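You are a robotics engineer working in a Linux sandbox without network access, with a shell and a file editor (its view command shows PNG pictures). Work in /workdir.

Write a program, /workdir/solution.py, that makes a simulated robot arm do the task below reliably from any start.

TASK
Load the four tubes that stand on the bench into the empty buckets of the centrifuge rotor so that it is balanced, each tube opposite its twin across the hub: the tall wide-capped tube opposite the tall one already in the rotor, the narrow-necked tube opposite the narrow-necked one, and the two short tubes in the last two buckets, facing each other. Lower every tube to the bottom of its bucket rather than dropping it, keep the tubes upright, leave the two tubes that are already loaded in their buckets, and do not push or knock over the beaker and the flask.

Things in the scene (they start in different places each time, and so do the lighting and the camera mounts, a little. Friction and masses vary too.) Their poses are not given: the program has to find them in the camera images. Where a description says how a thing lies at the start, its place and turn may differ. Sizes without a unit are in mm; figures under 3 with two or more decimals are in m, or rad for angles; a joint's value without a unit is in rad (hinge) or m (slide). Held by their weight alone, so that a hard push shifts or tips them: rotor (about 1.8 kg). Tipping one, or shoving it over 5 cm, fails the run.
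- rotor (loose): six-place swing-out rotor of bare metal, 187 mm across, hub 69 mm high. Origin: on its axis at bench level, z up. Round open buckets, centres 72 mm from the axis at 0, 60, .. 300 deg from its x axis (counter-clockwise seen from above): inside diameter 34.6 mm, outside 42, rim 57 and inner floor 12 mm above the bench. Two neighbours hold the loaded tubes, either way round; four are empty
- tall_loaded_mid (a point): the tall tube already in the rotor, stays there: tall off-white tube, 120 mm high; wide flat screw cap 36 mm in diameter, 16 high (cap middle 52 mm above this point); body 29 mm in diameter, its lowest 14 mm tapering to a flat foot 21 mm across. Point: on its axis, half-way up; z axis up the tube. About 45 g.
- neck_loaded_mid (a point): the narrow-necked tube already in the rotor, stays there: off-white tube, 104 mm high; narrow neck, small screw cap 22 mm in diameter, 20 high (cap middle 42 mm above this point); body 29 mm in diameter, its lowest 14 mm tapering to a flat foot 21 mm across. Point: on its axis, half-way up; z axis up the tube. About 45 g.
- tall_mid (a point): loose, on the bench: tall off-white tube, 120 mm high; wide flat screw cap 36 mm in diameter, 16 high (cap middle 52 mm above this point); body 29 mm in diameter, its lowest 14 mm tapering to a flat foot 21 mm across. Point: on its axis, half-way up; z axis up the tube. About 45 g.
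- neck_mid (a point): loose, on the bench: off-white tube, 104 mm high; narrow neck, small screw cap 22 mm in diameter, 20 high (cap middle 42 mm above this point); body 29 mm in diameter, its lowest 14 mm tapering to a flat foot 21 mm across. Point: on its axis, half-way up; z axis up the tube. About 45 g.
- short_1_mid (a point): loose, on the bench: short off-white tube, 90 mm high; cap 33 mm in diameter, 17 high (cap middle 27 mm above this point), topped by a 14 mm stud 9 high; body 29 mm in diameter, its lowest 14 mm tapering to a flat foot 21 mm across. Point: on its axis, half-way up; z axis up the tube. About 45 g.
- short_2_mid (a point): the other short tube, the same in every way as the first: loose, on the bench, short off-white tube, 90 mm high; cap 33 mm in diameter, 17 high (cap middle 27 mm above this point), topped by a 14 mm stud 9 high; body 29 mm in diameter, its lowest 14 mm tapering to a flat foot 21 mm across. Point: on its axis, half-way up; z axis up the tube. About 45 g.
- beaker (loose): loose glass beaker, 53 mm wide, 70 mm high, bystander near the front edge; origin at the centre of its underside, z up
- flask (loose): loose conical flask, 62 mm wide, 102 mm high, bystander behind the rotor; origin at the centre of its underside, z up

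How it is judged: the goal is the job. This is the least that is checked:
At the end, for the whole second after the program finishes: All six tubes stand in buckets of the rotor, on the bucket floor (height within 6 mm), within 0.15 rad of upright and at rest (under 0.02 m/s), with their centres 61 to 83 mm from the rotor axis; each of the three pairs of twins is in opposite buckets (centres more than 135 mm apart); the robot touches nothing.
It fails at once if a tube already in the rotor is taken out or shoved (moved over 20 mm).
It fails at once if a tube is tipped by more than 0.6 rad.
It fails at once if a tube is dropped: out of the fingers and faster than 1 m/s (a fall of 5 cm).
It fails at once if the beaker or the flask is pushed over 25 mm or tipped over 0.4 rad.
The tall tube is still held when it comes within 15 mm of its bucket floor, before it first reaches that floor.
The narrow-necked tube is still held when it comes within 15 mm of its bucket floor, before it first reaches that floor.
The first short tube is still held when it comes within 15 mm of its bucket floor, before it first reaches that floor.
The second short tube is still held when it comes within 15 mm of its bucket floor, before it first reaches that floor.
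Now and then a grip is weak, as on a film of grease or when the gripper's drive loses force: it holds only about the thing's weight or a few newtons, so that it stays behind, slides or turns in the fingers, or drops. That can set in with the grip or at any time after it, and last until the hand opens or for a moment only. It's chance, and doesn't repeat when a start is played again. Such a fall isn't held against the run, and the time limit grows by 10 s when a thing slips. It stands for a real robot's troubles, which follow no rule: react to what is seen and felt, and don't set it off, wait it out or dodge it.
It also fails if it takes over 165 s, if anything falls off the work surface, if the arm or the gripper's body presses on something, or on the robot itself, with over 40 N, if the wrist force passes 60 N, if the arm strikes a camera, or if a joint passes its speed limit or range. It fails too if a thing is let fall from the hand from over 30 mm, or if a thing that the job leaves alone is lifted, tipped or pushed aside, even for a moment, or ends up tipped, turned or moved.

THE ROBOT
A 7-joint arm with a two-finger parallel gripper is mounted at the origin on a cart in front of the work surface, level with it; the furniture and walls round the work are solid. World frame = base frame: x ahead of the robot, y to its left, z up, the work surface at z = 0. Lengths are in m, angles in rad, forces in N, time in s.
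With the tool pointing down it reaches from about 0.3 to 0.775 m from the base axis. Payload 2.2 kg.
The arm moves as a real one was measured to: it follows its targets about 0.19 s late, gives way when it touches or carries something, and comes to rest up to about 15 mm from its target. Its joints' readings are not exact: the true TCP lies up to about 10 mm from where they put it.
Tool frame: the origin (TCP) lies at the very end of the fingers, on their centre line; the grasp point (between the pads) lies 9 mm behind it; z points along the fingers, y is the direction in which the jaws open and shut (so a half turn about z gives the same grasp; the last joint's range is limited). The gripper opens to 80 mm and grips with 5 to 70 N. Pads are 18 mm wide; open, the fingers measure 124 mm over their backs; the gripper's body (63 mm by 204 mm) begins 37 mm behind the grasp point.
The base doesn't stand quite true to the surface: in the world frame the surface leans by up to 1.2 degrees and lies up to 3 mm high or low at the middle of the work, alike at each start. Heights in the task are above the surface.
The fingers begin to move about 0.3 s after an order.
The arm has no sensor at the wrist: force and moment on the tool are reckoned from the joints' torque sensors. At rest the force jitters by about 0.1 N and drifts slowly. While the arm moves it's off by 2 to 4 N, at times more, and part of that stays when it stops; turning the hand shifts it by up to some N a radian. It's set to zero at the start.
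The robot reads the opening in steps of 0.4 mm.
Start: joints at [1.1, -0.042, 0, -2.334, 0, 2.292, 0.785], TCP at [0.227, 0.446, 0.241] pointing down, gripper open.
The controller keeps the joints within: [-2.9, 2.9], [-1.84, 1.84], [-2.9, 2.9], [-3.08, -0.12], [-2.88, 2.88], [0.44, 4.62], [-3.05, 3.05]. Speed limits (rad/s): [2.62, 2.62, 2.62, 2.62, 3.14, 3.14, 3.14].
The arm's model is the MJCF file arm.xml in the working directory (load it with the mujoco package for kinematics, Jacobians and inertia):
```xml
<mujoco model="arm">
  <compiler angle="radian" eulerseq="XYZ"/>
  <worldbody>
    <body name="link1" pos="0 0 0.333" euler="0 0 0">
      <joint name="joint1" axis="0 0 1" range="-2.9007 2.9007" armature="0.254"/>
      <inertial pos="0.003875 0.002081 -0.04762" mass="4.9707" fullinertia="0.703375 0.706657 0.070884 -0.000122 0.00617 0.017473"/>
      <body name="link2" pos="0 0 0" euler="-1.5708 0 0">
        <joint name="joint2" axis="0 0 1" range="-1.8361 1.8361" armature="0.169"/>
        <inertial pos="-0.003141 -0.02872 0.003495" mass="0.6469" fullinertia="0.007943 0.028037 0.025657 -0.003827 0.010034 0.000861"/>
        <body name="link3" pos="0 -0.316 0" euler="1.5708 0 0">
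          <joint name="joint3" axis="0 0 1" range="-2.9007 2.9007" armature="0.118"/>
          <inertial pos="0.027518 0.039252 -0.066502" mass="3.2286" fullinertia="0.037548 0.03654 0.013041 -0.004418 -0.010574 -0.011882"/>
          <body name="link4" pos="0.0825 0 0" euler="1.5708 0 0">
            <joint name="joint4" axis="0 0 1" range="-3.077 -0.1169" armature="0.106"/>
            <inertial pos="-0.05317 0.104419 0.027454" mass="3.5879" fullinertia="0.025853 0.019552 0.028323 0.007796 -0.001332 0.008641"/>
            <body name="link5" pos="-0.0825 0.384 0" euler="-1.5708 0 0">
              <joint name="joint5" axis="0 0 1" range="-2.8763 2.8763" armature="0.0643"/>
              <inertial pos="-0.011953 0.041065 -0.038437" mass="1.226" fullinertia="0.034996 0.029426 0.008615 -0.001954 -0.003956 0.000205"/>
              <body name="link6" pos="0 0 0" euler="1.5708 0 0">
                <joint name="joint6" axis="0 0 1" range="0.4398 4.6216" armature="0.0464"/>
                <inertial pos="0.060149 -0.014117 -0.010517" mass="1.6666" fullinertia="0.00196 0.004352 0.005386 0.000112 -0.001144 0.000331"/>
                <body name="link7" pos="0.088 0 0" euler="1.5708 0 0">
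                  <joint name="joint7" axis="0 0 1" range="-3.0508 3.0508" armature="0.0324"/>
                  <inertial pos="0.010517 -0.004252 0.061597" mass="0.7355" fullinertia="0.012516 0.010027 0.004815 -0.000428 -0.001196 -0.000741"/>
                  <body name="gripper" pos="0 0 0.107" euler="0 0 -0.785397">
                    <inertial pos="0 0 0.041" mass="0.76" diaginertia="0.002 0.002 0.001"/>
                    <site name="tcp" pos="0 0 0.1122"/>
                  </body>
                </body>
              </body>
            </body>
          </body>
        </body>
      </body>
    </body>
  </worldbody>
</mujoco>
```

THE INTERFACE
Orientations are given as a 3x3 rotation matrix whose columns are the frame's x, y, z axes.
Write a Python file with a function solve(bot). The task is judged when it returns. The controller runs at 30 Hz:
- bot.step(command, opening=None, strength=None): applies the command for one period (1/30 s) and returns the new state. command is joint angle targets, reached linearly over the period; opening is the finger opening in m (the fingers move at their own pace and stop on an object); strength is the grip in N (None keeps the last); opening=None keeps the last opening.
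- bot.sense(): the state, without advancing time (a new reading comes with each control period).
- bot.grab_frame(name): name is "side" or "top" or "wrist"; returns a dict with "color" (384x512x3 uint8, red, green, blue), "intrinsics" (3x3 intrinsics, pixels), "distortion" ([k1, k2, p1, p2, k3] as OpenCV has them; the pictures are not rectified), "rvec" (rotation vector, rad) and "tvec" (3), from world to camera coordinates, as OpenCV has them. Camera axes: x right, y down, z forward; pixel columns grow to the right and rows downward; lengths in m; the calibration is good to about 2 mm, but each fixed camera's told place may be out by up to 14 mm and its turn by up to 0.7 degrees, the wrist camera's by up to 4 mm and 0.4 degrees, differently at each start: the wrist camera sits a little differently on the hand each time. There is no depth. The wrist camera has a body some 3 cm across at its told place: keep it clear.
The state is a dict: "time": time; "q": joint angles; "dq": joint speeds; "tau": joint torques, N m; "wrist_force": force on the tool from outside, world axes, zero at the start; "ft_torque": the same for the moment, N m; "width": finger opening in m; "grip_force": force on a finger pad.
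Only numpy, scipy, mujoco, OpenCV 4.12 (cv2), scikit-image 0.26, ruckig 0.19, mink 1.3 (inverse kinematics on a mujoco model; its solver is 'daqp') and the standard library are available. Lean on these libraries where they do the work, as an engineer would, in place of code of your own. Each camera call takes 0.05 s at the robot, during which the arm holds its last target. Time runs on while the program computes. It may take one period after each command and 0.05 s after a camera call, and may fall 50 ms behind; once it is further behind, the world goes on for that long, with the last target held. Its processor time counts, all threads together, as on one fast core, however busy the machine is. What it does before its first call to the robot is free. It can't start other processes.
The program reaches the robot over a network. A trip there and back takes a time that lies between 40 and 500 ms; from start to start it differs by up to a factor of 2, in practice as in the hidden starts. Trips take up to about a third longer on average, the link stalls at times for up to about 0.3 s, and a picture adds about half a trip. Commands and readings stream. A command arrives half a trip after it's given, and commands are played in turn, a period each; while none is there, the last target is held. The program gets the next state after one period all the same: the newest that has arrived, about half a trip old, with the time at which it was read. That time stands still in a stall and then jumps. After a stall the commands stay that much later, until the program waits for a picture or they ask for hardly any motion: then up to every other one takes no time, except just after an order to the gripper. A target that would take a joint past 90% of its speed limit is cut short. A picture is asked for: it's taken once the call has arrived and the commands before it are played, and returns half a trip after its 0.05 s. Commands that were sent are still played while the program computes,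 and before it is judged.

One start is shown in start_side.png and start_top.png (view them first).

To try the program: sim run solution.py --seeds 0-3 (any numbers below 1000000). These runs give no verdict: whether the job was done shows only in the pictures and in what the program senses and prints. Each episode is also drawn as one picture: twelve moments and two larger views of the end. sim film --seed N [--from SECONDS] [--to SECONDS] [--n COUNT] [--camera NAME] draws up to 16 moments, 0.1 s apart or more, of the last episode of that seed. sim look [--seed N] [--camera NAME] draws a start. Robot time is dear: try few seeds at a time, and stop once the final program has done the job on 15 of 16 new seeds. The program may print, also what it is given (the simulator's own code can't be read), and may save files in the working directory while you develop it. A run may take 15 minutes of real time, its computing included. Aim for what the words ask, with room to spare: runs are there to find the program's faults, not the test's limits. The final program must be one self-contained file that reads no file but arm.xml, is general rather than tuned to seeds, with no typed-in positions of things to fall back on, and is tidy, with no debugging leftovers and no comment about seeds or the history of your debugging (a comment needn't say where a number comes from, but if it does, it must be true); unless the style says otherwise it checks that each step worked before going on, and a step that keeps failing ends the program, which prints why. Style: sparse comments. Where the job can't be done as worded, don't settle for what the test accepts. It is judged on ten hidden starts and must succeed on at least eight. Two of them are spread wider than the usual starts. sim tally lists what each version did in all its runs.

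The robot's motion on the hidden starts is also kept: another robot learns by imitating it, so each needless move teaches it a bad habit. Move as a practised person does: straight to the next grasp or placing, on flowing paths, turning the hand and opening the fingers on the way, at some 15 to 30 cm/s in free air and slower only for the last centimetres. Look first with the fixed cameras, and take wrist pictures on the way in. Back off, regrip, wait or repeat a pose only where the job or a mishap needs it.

View /workdir/start_side.png

View /workdir/start_top.png

```bash
cd /workdir; ls -la; sim --help; nproc; python -V
```

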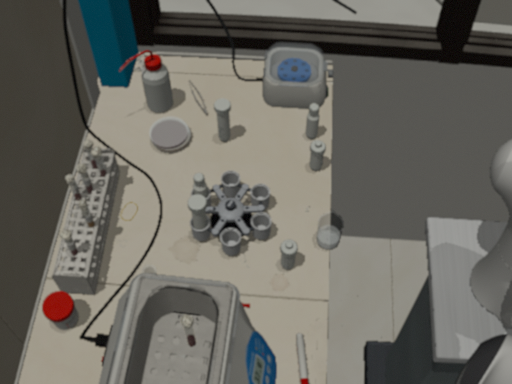

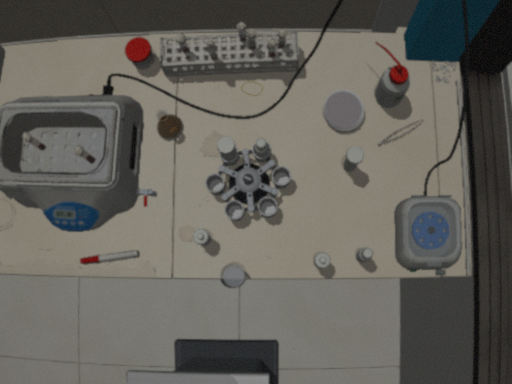

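```text
total 544
drwxr-xr-x  3 agent agent   4096 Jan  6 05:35 .
drwxr-xr-x 23 root  root    4096 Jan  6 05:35 ..
-rw-r--r--  1 agent agent   2539 Jan  1  1970 arm.xml
drwxr-xr-x  2 agent agent   4096 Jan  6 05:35 pics
-rw-r--r--  1 agent agent 241684 Jan  1  1970 start_side.png
-rw-r--r--  1 agent agent 292642 Jan  1  1970 start_top.png
usage: sim [-h] {run,look,film,tally} ...

positional arguments:
  {run,look,film,tally}

options:
  -h, --help            show this help message and exit
4
Python 3.13.15
```

```bash
cd /workdir; sim run --help; sim look --help; sim film --help; sim tally --help; ls pics; python -c "
import cv2
for n in ['side','top']:
    im=cv2.imread(f'start_{n}.png');print(im.shape);cv2.imwrite(f'/tmp/{n}.png',cv2.resize(im,None,fx=3,fy=3,interpolation=cv2.INTER_CUBIC))"
```

View /tmp/top.png

View /tmp/side.png

```text
usage: sim run [-h] [--seeds SEEDS] [--film] program

positional arguments:
  program

options:
  -h, --help     show this help message and exit
  --seeds SEEDS
  --film
usage: sim look [-h] [--seed SEED] [--camera CAMERA]

options:
  -h, --help       show this help message and exit
  --seed SEED
  --camera CAMERA
usage: sim film [-h] [--seed SEED] [--from START] [--to STOP] [--n N]
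                [--camera CAMERA]

options:
  -h, --help       show this help message and exit
  --seed SEED
  --from START
  --to STOP
  --n N
  --camera CAMERA
usage: sim tally [-h] [program]

positional arguments:
  program

options:
  -h, --help  show this help message and exit
(384, 512, 3)
(384, 512, 3)
```

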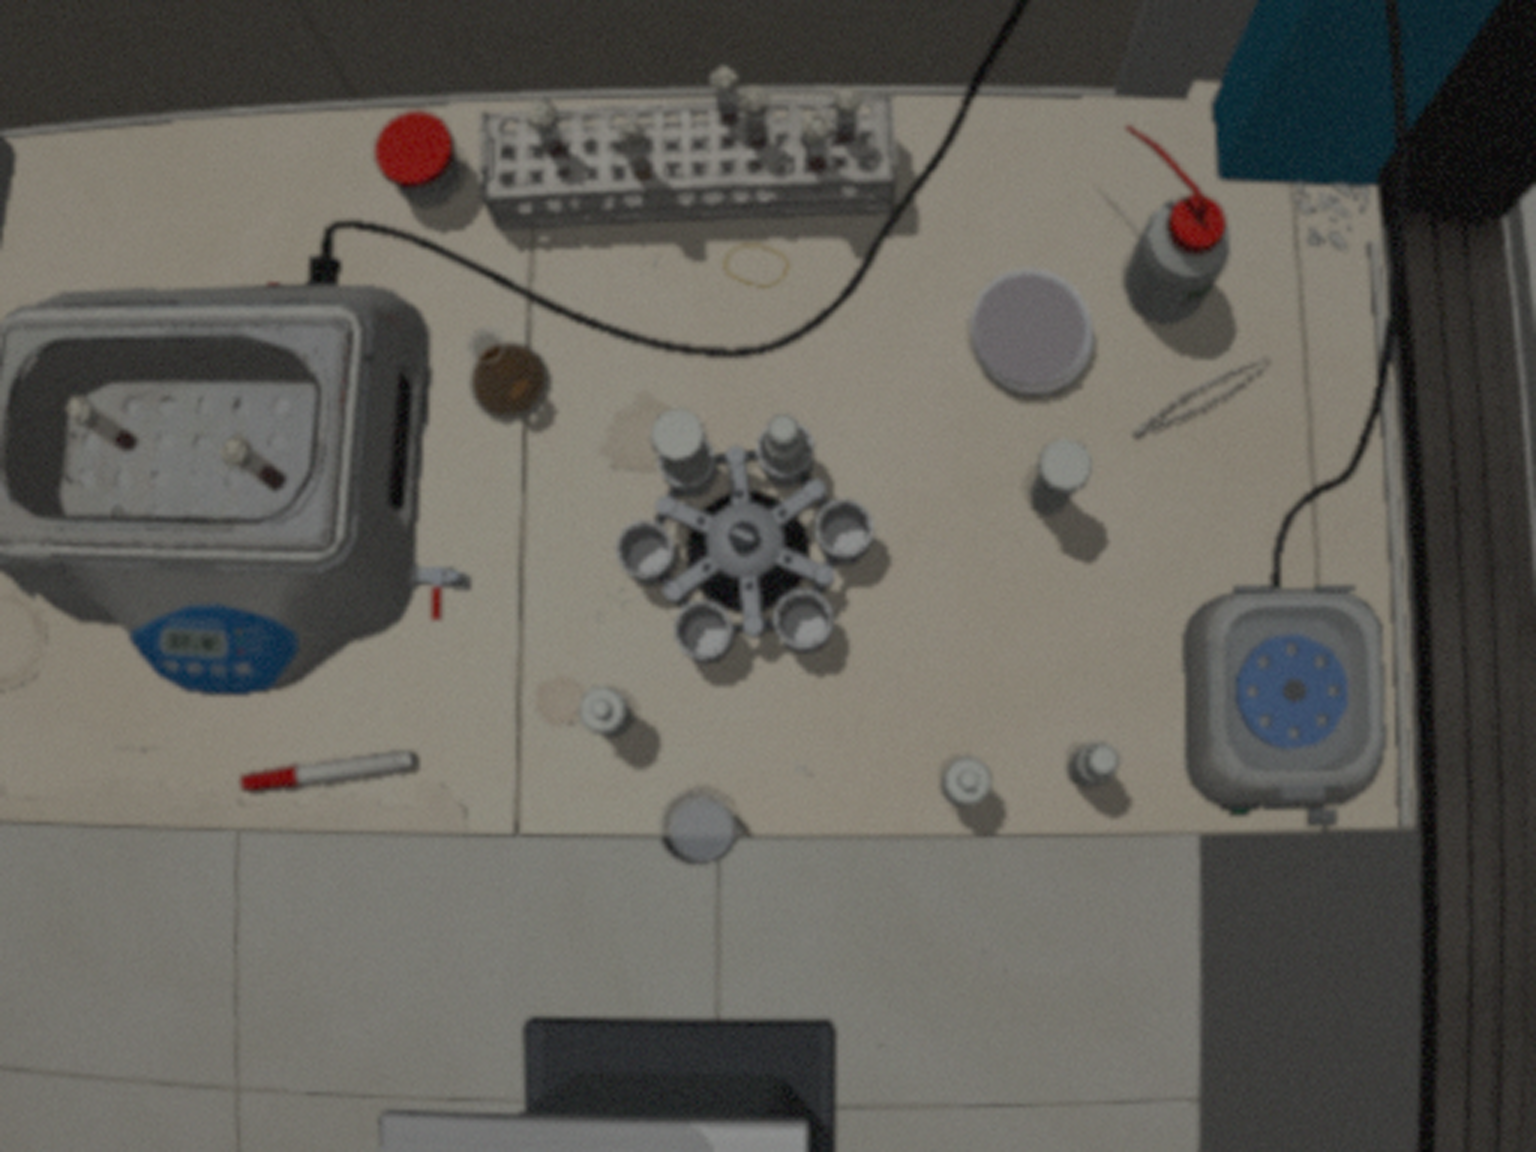

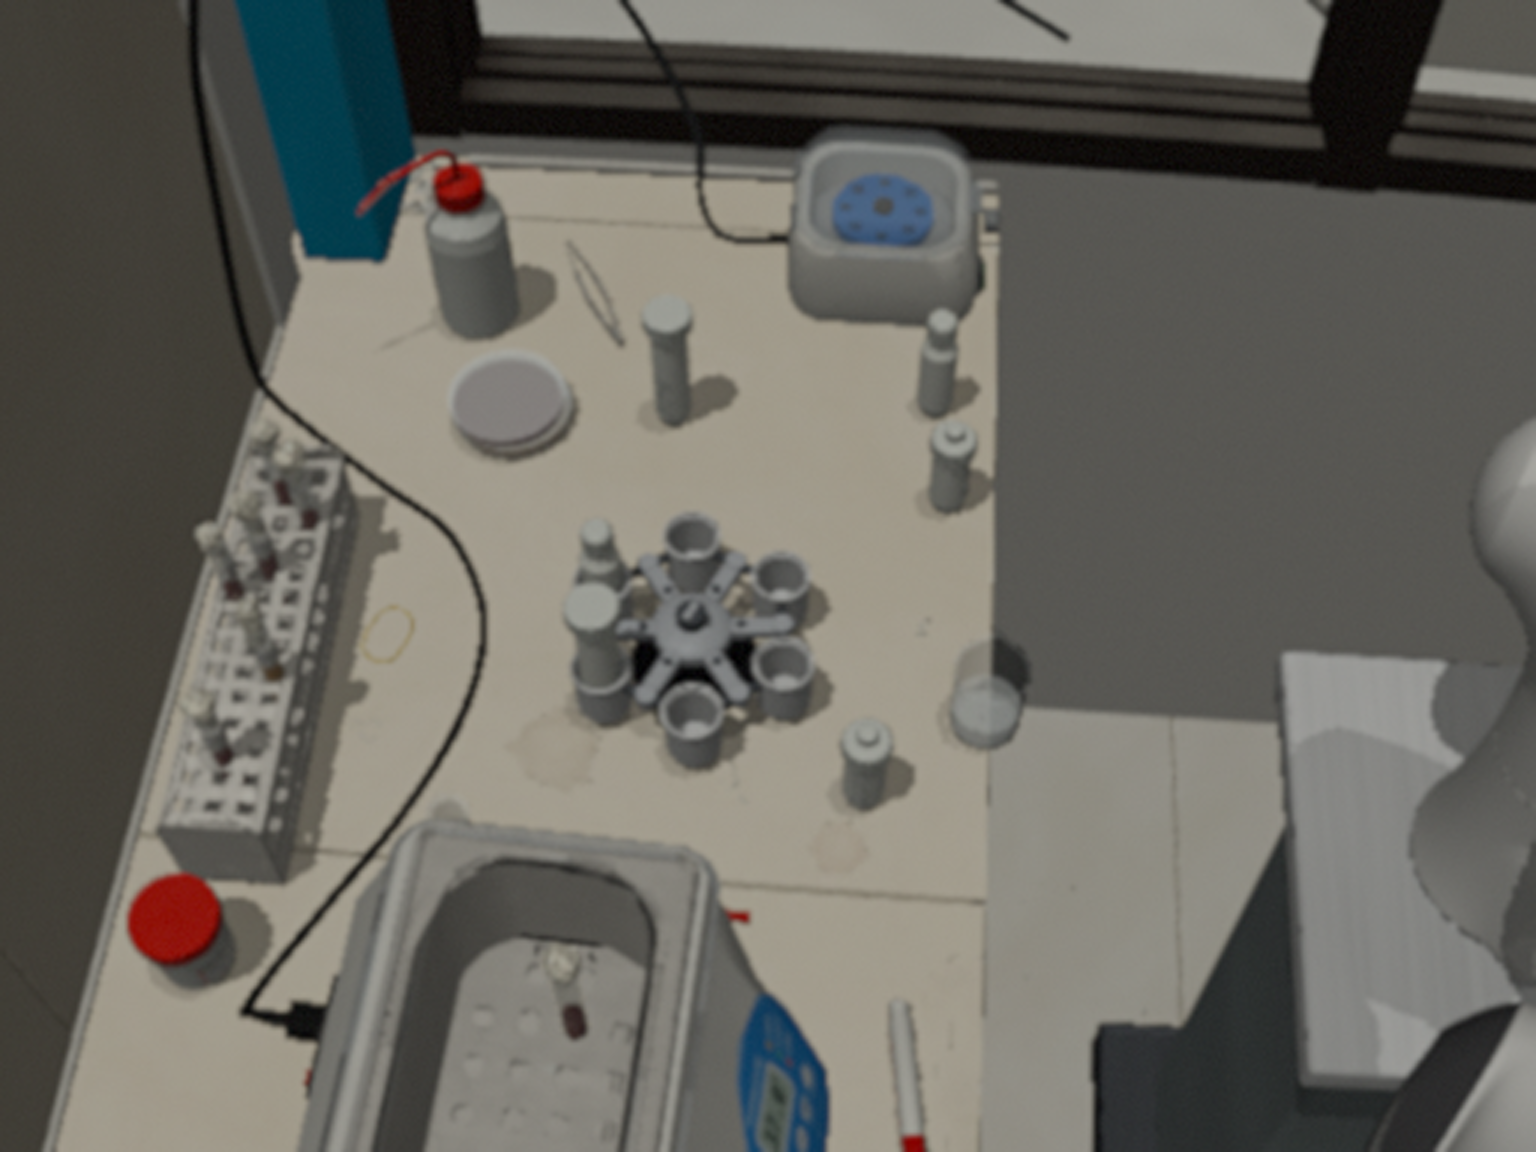

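```bash
cd /workdir; for s in 1 2 3; do sim look --seed $s; done; sim look --seed 1 --camera wrist; ls pics
```

```text
picture: /workdir/pics/look_1.png
picture: /workdir/pics/look_2.png
picture: /workdir/pics/look_3.png
picture: /workdir/pics/look_4.png
look_1.png
look_2.png
look_3.png
look_4.png
```

View /workdir/pics/look_1.png

View /workdir/pics/look_2.png

View /workdir/pics/look_4.png

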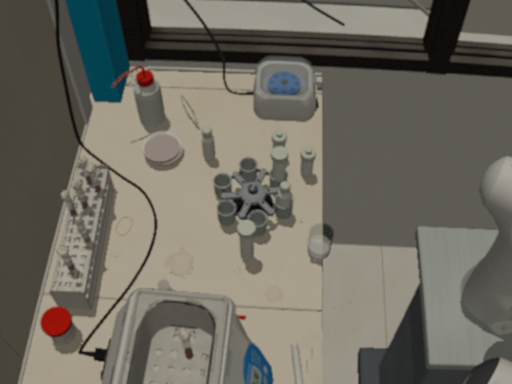

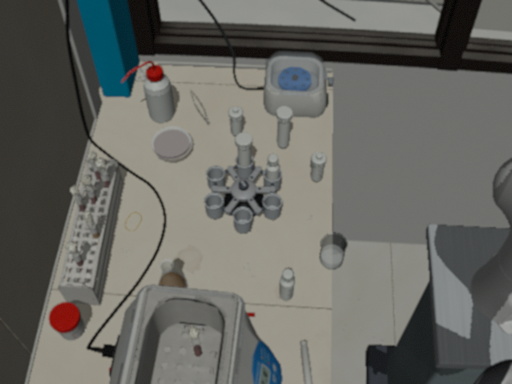

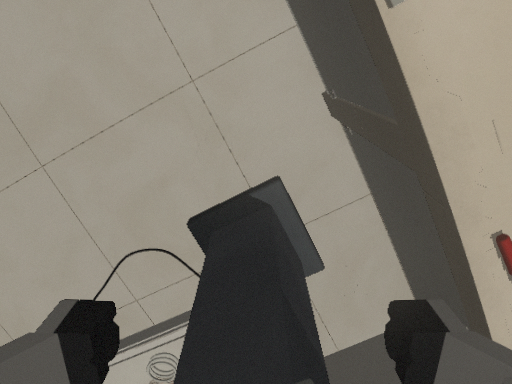

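```bash
cd /workdir; mkdir -p dev data; cat > dev/cap.py <<'E'
import pickle, hashlib, time, numpy as np
def solve(bot):
    s=bot.sense(); d={'state':s}
    for n in ['top','side','wrist']:
        d[n]=bot.grab_frame(n); print(n,bot.sense()['time'])
    h=hashlib.md5(d['top']['color'].tobytes()).hexdigest()[:6]
    pickle.dump(d,open(f'/workdir/data/cap_{h}.pkl','wb')); print('saved',h)
    np.set_printoptions(precision=4,suppress=True)
    print(s)
    for n in ['top','side','wrist']: print(n,{k:v for k,v in d[n].items() if k!='color'})
E
time sim run dev/cap.py --seeds 0-1; ls data pics
```

```text
seed 0: ran (2.48 s)
  peaks (forces smoothed over 0.04 s; joint_speed as a share of its limit): {'wrist_N': 0.04, 'joint_speed': 0.0}
  printed:
    top 0.2833
    side 0.6583
    wrist 1.0667
    saved 2c7b48
    {'time': 0.0, 'q': array([ 1.0999, -0.0418,  0.0001, -2.3374, -0.    ,  2.2925,  0.7854]), 'dq': array([-0.0023, -0.0007, -0.0015,  0.0001,  0.0012,  0.0029,  0.0006]), 'tau': array([ -0.1963, -27.1725,  -0.2322,  21.1351,   0.4689,   2.3986,
             0.0441]), 'wrist_force': array([0., 0., 0.]), 'ft_torque': array([-0.0018, -0.0012, -0.0028]), 'grip_force': 0.0, 'width': 0.08034}
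    top {'intrinsics': array([[629.6044,   0.    , 261.6364],
           [  0.    , 629.6044, 203.3411],
           [  0.    ,   0.    ,   1.    ]]), 'distortion': array([-0.331,  0.   ,  0.   ,  0.   ,  0.   ]), 'rvec': array([ 2.14  , -2.1475,  0.1499]), 'tvec': array([-0.1438,  0.549 ,  1.3128])}
    side {'intrinsics': array([[634.5624,   0.    , 250.8296],
           [  0.    , 634.5624, 193.5106],
           [  0.    ,   0.    ,   1.    ]]), 'distortion': array([-0.1779,  0.    ,  0.    ,  0.    ,  0.    ]), 'rvec': array([ 0.1261, -2.9759,  0.9255]), 'tvec': array([0.499 , 0.2156, 1.2578])}
    wrist {'intrinsics': array([[373.0078,   0.    , 253.7074],
           [  0.    , 373.0078, 194.7591],
           [  0.    ,   0.    ,   1.    ]]), 'distortion': array([-0.0862,  0.    ,  0.    ,  0.    ,  0.    ]), 'rvec': array([-2.7445,  0.6552,  0.1071]), 'tvec': array([0.0004, 0.4292, 0.4973])}
seed 1: ran (3.17 s)
  peaks (forces smoothed over 0.04 s; joint_speed as a share of its limit): {'wrist_N': 0.04, 'joint_speed': 0.0}
  printed:
    top 0.4333
    side 1.0583
    wrist 1.6833
    saved 9d26aa
    {'time': 0.0, 'q': array([ 1.0999, -0.0418,  0.0001, -2.3374,  0.    ,  2.2925,  0.7854]), 'dq': array([-0.002 ,  0.0002,  0.0029,  0.0021,  0.0015,  0.0012,  0.0012]), 'tau': array([ -0.1952, -27.1645,  -0.2284,  21.1446,   0.4761,   2.4017,
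             0.044 ]), 'wrist_force': array([0., 0., 0.]), 'ft_torque': array([ 0.0027, -0.0063,  0.0019]), 'grip_force': 0.0, 'width': 0.08034}
    top {'intrinsics': array([[629.6044,   0.    , 261.6364],
           [  0.    , 629.6044, 203.3411],
           [  0.    ,   0.    ,   1.    ]]), 'distortion': array([-0.331,  0.   ,  0.   ,  0.   ,  0.   ]), 'rvec': array([ 2.1348, -2.1766,  0.1232]), 'tvec': array([-0.1427,  0.5085,  1.3161])}
    side {'intrinsics': array([[634.5624,   0.    , 250.8296],
           [  0.    , 634.5624, 193.5106],
           [  0.    ,   0.    ,   1.    ]]), 'distortion': array([-0.1779,  0.    ,  0.    ,  0.    ,  0.    ]), 'rvec': array([ 0.0882, -2.986 ,  0.9243]), 'tvec': array([0.5028, 0.213 , 1.2872])}
    wrist {'intrinsics': array([[373.0078,   0.    , 253.7074],
           [  0.    , 373.0078, 194.7591],
           [  0.    ,   0.    ,   1.    ]]), 'distortion': array([-0.0862,  0.    ,  0.    ,  0.    ,  0.    ]), 'rvec': array([-2.7445,  0.6552,  0.1071]), 'tvec': array([0.0004, 0.4292, 0.4973])}
2 run
data:
cap_2c7b48.pkl
cap_9d26aa.pkl

pics:
look_1.png
look_2.png
look_3.png
look_4.png

real	0m7.089s
user	0m0.033s
sys	0m0.008s
```

```bash
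cd /workdir; sim run dev/cap.py --seeds 2-15 | grep -E "seed|saved|wrist [0-9]" | paste - - - ; cat > dev/mont.py <<'E'
import pickle,glob,cv2,numpy as np,os
fs=sorted(glob.glob('data/cap_*.pkl'),key=os.path.getmtime)
for n,(x0,x1,y0,y1) in {'top':(120,440,70,310),'side':(100,380,60,320)}.items():
    ims=[cv2.resize(pickle.load(open(f,'rb'))[n]['color'][y0:y1,x0:x1,::-1],None,fx=1.5,fy=1.5,interpolation=cv2.INTER_CUBIC) for f in fs]
    cv2.imwrite(f'/tmp/m_{n}.png',np.vstack([np.hstack(ims[i:i+4]) for i in range(0,16,4)]))
E
python dev/mont.py
```

View /tmp/m_top.png

View /tmp/m_side.png

```text
seed 2: ran (3.16 s)	    wrist 1.6417	    saved 56d485
seed 3: ran (3.13 s)	    wrist 1.6417	    saved f50aa3
seed 4: ran (3.0 s)	    wrist 1.5333	    saved 4e9500
seed 5: ran (2.53 s)	    wrist 1.1083	    saved f61bf5
seed 6: ran (2.93 s)	    wrist 1.4667	    saved 5fe789
seed 7: ran (3.14 s)	    wrist 1.6583	    saved ead18d
seed 8: ran (3.15 s)	    wrist 1.6667	    saved c2a3be
seed 9: ran (3.15 s)	    wrist 1.6583	    saved 9c71ba
seed 10: ran (2.86 s)	    wrist 1.4083	    saved 1402e0
seed 11: ran (2.76 s)	    wrist 1.3167	    saved 0e6ebc
seed 12: ran (2.46 s)	    wrist 1.05	    saved 169f39
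seed 13: ran (2.57 s)	    wrist 1.1417	    saved 9904ef
seed 14: ran (2.55 s)	    wrist 1.125	    saved 63c27e
seed 15: ran (2.72 s)	    wrist 1.275	    saved d9e418
```

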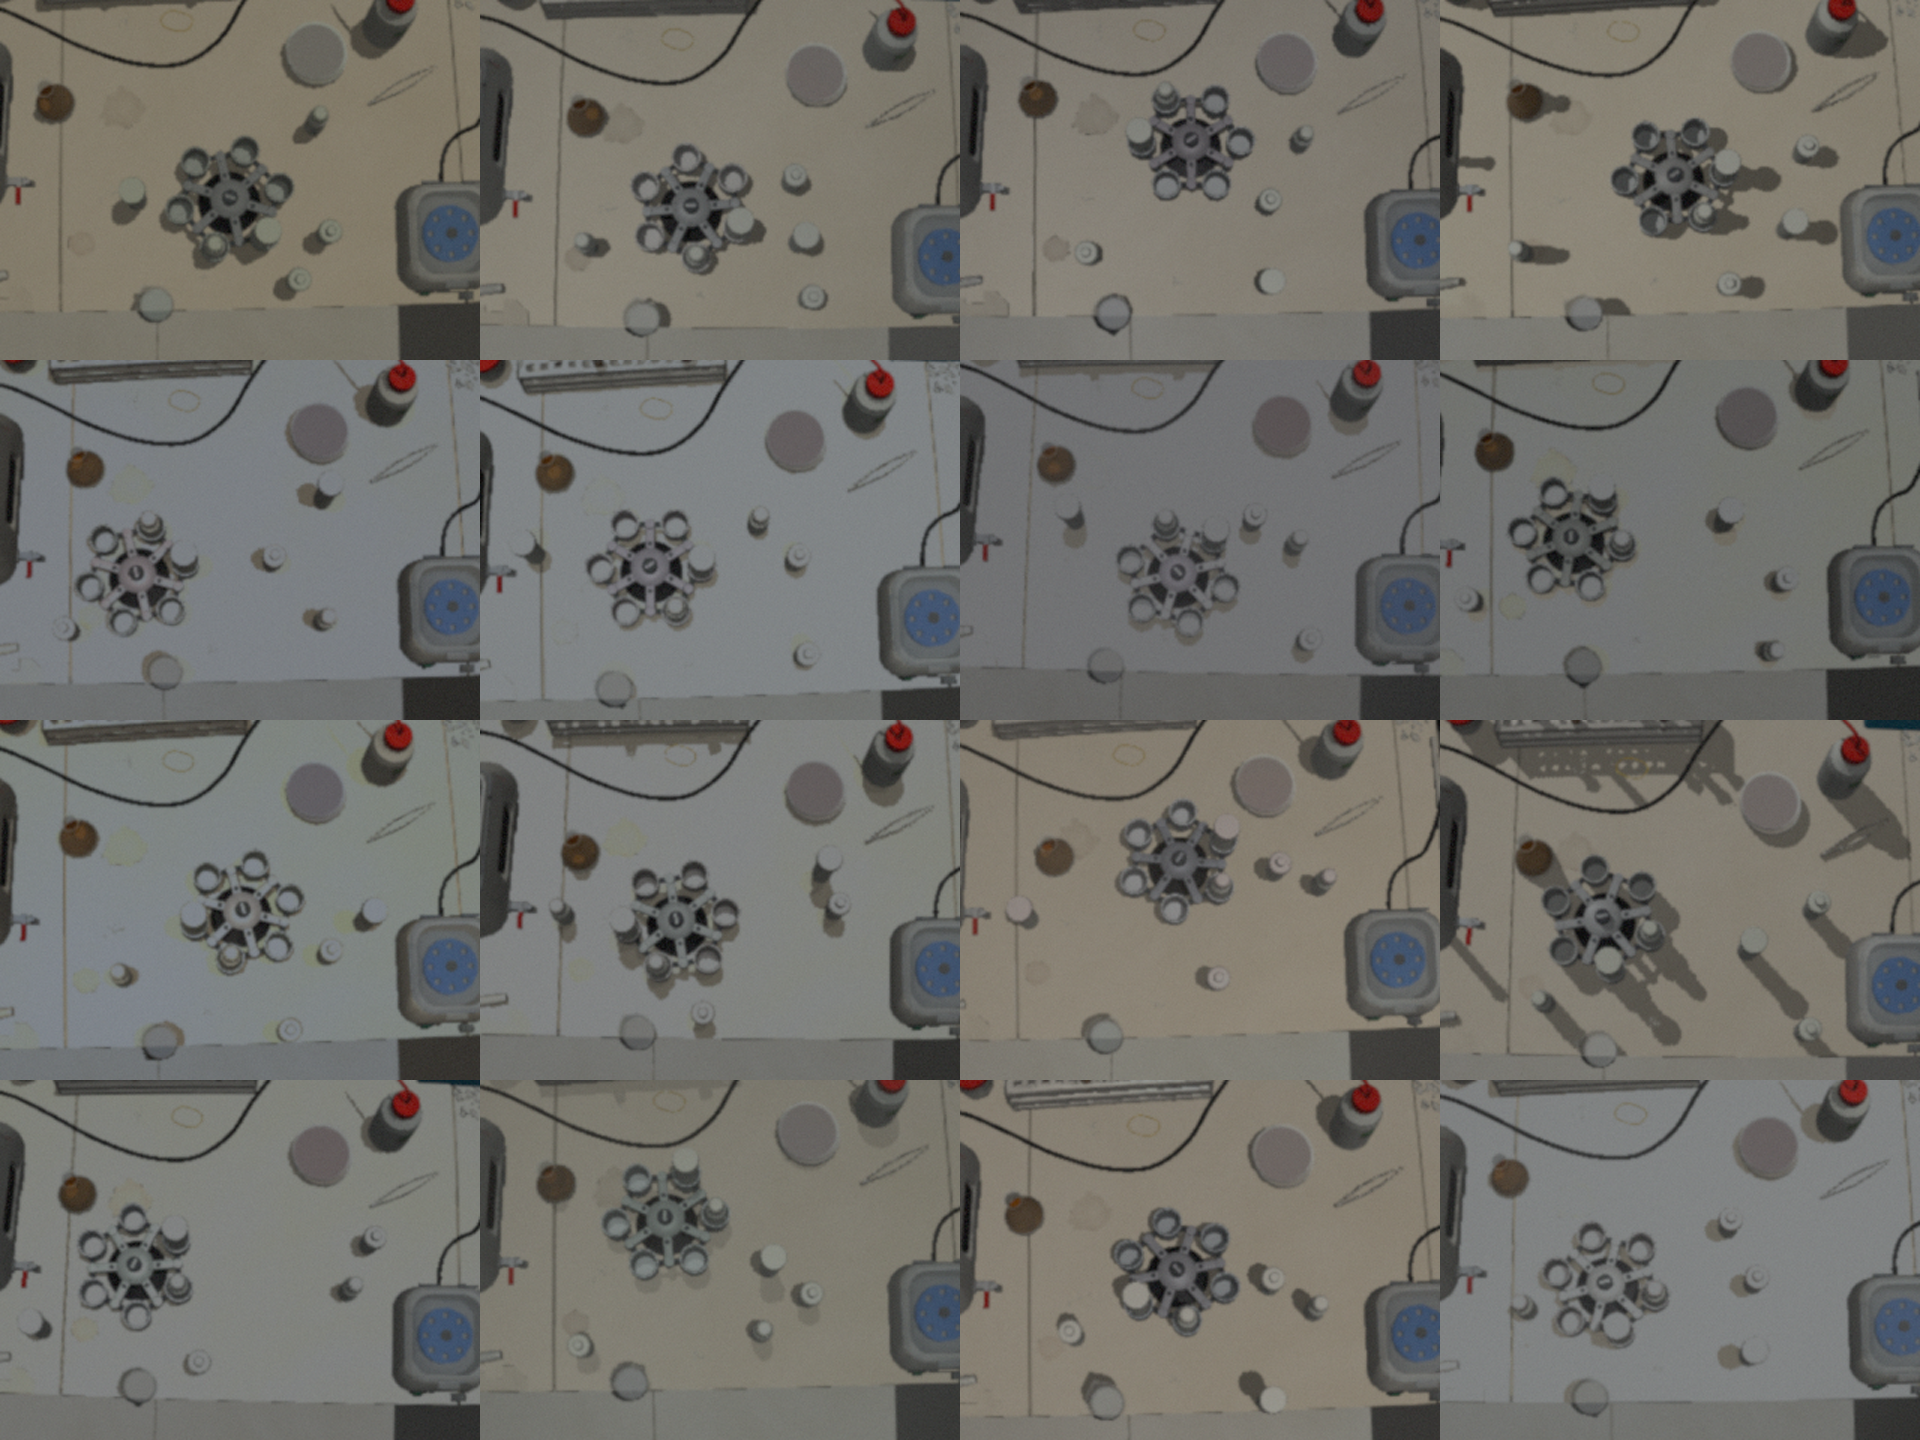

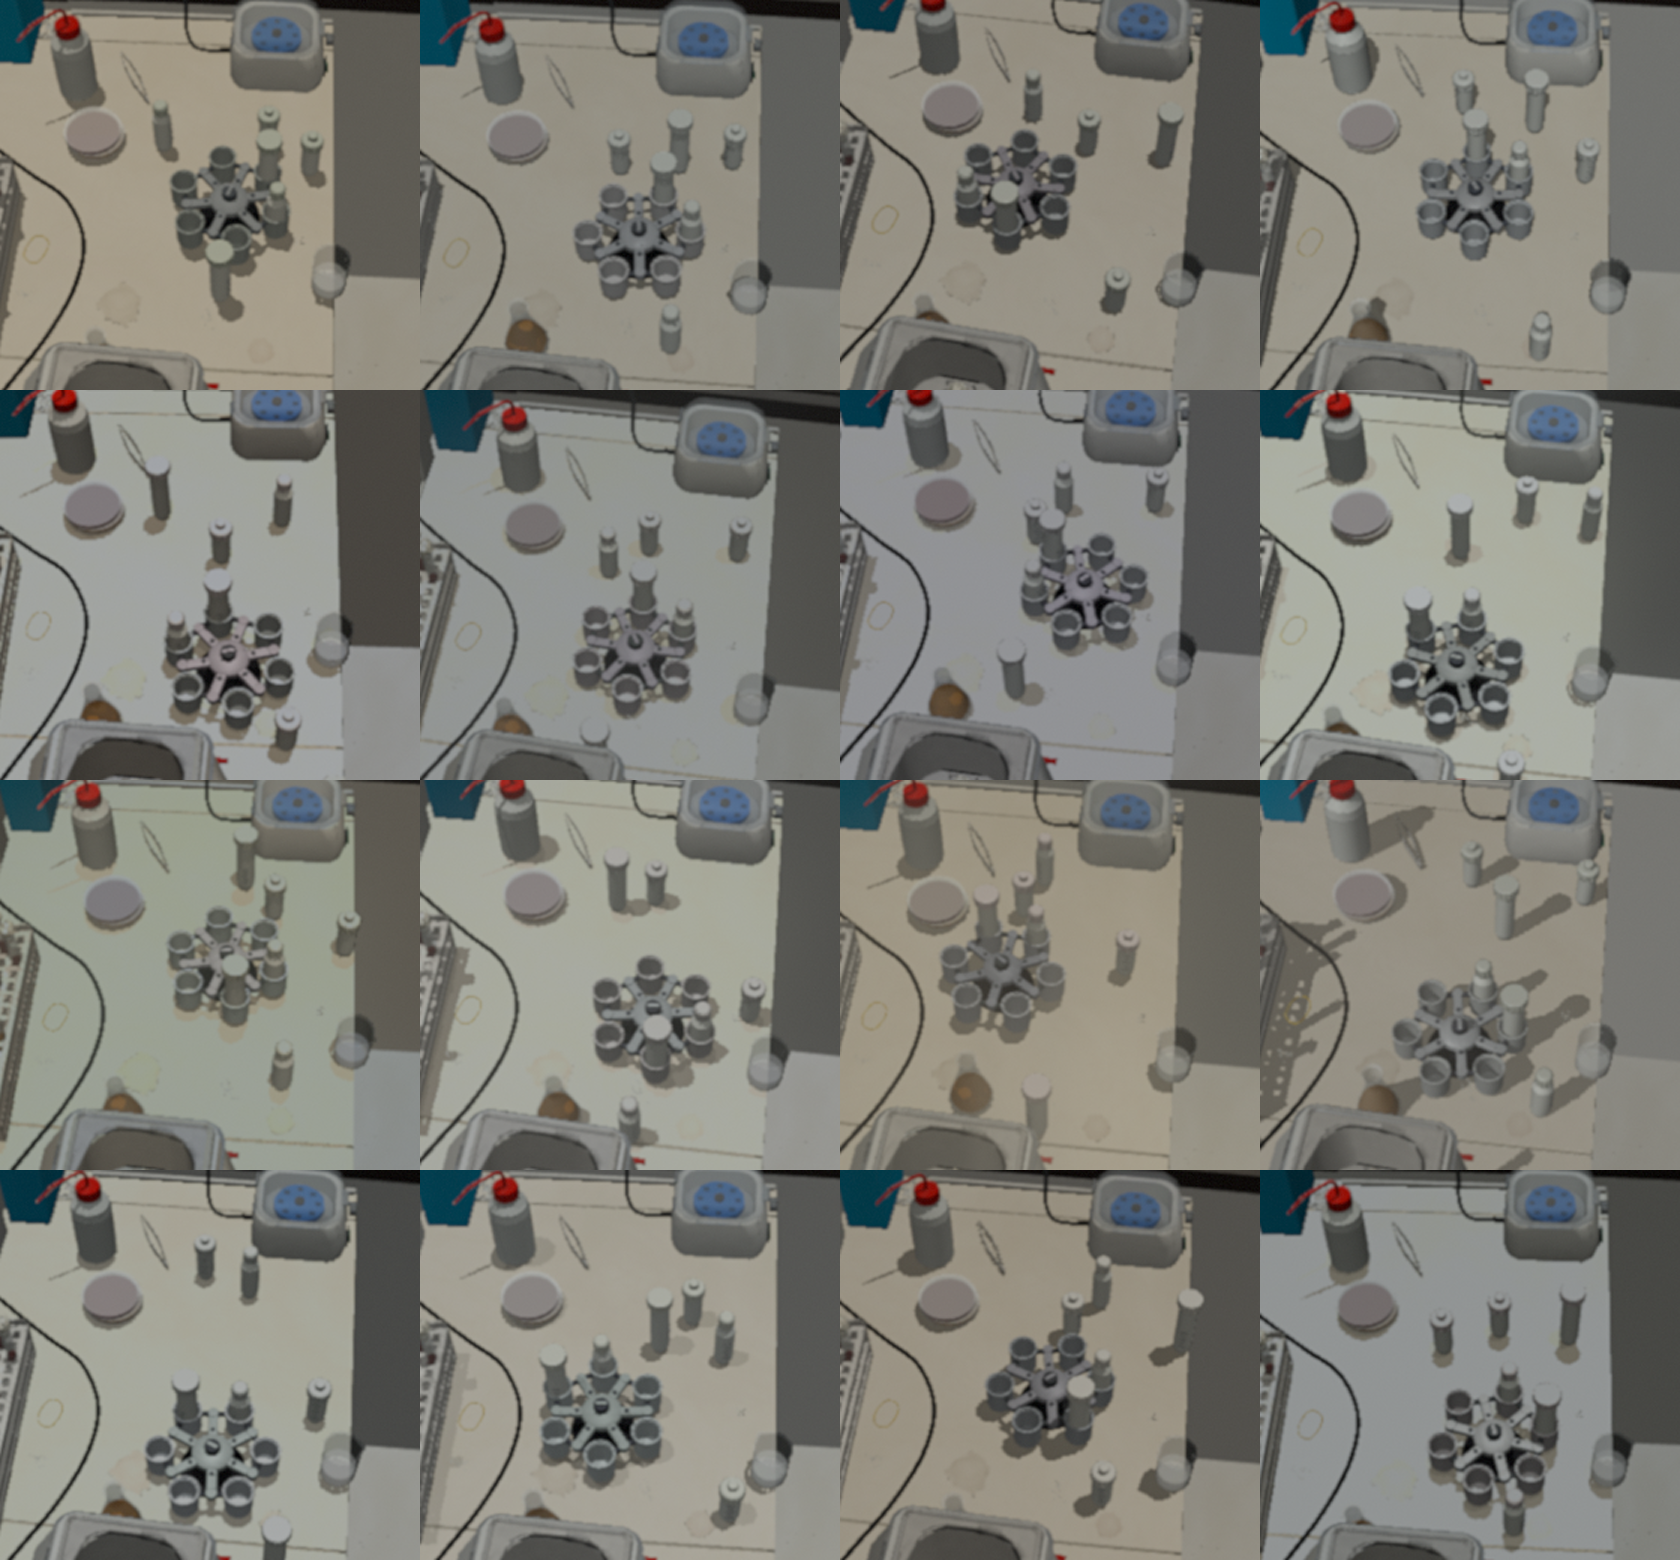

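```bash
cd /workdir; cat > dev/geo.py <<'E'
import pickle,glob,cv2,numpy as np,os,mujoco
np.set_printoptions(precision=4,suppress=True)
fs=sorted(glob.glob('data/cap_*.pkl'),key=os.path.getmtime)
m=mujoco.MjModel.from_xml_path('arm.xml');d=mujoco.MjData(m)
for f in fs[:5]:
    D=pickle.load(open(f,'rb'))
    d.qpos[:]=D['state']['q'];mujoco.mj_kinematics(m,d);p=d.site_xpos[0];R=d.site_xmat[0].reshape(3,3)
    for n in ['top','side','wrist']:
        Rc=cv2.Rodrigues(D[n]['rvec'])[0];C=-Rc.T@D[n]['tvec'];print(n,C,Rc[2])
    print('in hand',R.T@(C-p),(R.T@Rc.T).ravel())
print(p,R)
def ray(fr,u):
    Rc=cv2.Rodrigues(fr['rvec'])[0];C=-Rc.T@fr['tvec']
    x=cv2.undistortPoints(np.array([[u]],float),fr['intrinsics'],fr['distortion']).ravel()
    return C,Rc.T@np.r_[x,1]
D=pickle.load(open(fs[2],'rb'))
for n in ['top','side']:
    im=cv2.resize(D[n]['color'][...,::-1],None,fx=3,fy=3,interpolation=cv2.INTER_CUBIC)
    for x in np.arange(.3,.91,.1):
        for y in np.arange(-.5,.51,.1):
            u=cv2.projectPoints(np.array([[x,y,0.]]),D[n]['rvec'],D[n]['tvec'],D[n]['intrinsics'],D[n]['distortion'])[0].ravel()*3+1
            cv2.circle(im,tuple(u.astype(int)),3,(0,255,0),-1);cv2.putText(im,f'{x:.1f},{y:.1f}',tuple(u.astype(int)),0,.4,(0,255,255))
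    cv2.imwrite(f'/tmp/{n}.png',im)
E
python dev/geo.py
```

View /tmp/top.png

View /tmp/side.png

```text
top [ 0.3431 -0.1601  1.3666] [ 0.1208  0.0056 -0.9927]
side [0.4731 0.5799 1.1811] [ 0.0306 -0.5641 -0.8252]
wrist [0.2552 0.5054 0.3332] [-0.1445 -0.2867 -0.9471]
in hand [ 0.0672 -0.0018 -0.0935] [ 0.0022 -0.9481 -0.3181  1.      0.0019  0.0013 -0.0006 -0.3181  0.9481]
top [ 0.3532 -0.1525  1.3775] [ 0.1444  0.0051 -0.9895]
side [0.4552 0.5759 1.157 ] [ 0.0455 -0.5652 -0.8237]
wrist [0.2552 0.5054 0.3332] [-0.1445 -0.2867 -0.9471]
in hand [ 0.0672 -0.0018 -0.0935] [ 0.0022 -0.9481 -0.3181  1.      0.0019  0.0013 -0.0006 -0.3181  0.9481]
top [ 0.3508 -0.1716  1.3975] [ 0.1278  0.0053 -0.9918]
side [0.4547 0.5809 1.1758] [ 0.0604 -0.5527 -0.8312]
wrist [0.2552 0.5054 0.3332] [-0.1445 -0.2867 -0.9471]
in hand [ 0.0672 -0.0018 -0.0935] [ 0.0022 -0.9481 -0.3181  1.      0.0019  0.0013 -0.0006 -0.3181  0.9481]
top [ 0.3365 -0.1717  1.4044] [ 0.1443  0.0116 -0.9895]
side [0.4804 0.5798 1.1775] [ 0.0567 -0.5469 -0.8353]
wrist [0.2552 0.5054 0.3332] [-0.1445 -0.2867 -0.9471]
in hand [ 0.0672 -0.0018 -0.0935] [ 0.0022 -0.9481 -0.3181  1.      0.0019  0.0013 -0.0006 -0.3181  0.9481]
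top [ 0.3239 -0.1645  1.3921] [ 0.1537  0.0019 -0.9881]
side [0.4796 0.569  1.1713] [ 0.0334 -0.5422 -0.8396]
wrist [0.2552 0.5054 0.3332] [-0.1445 -0.2867 -0.9471]
in hand [ 0.0672 -0.0018 -0.0935] [ 0.0022 -0.9481 -0.3181  1.      0.0019  0.0013 -0.0006 -0.3181  0.9481]
[0.2262 0.4445 0.2399] [[ 0.4536  0.8912 -0.0014]
 [ 0.8912 -0.4536 -0.0028]
 [-0.0031 -0.     -1.    ]]
```

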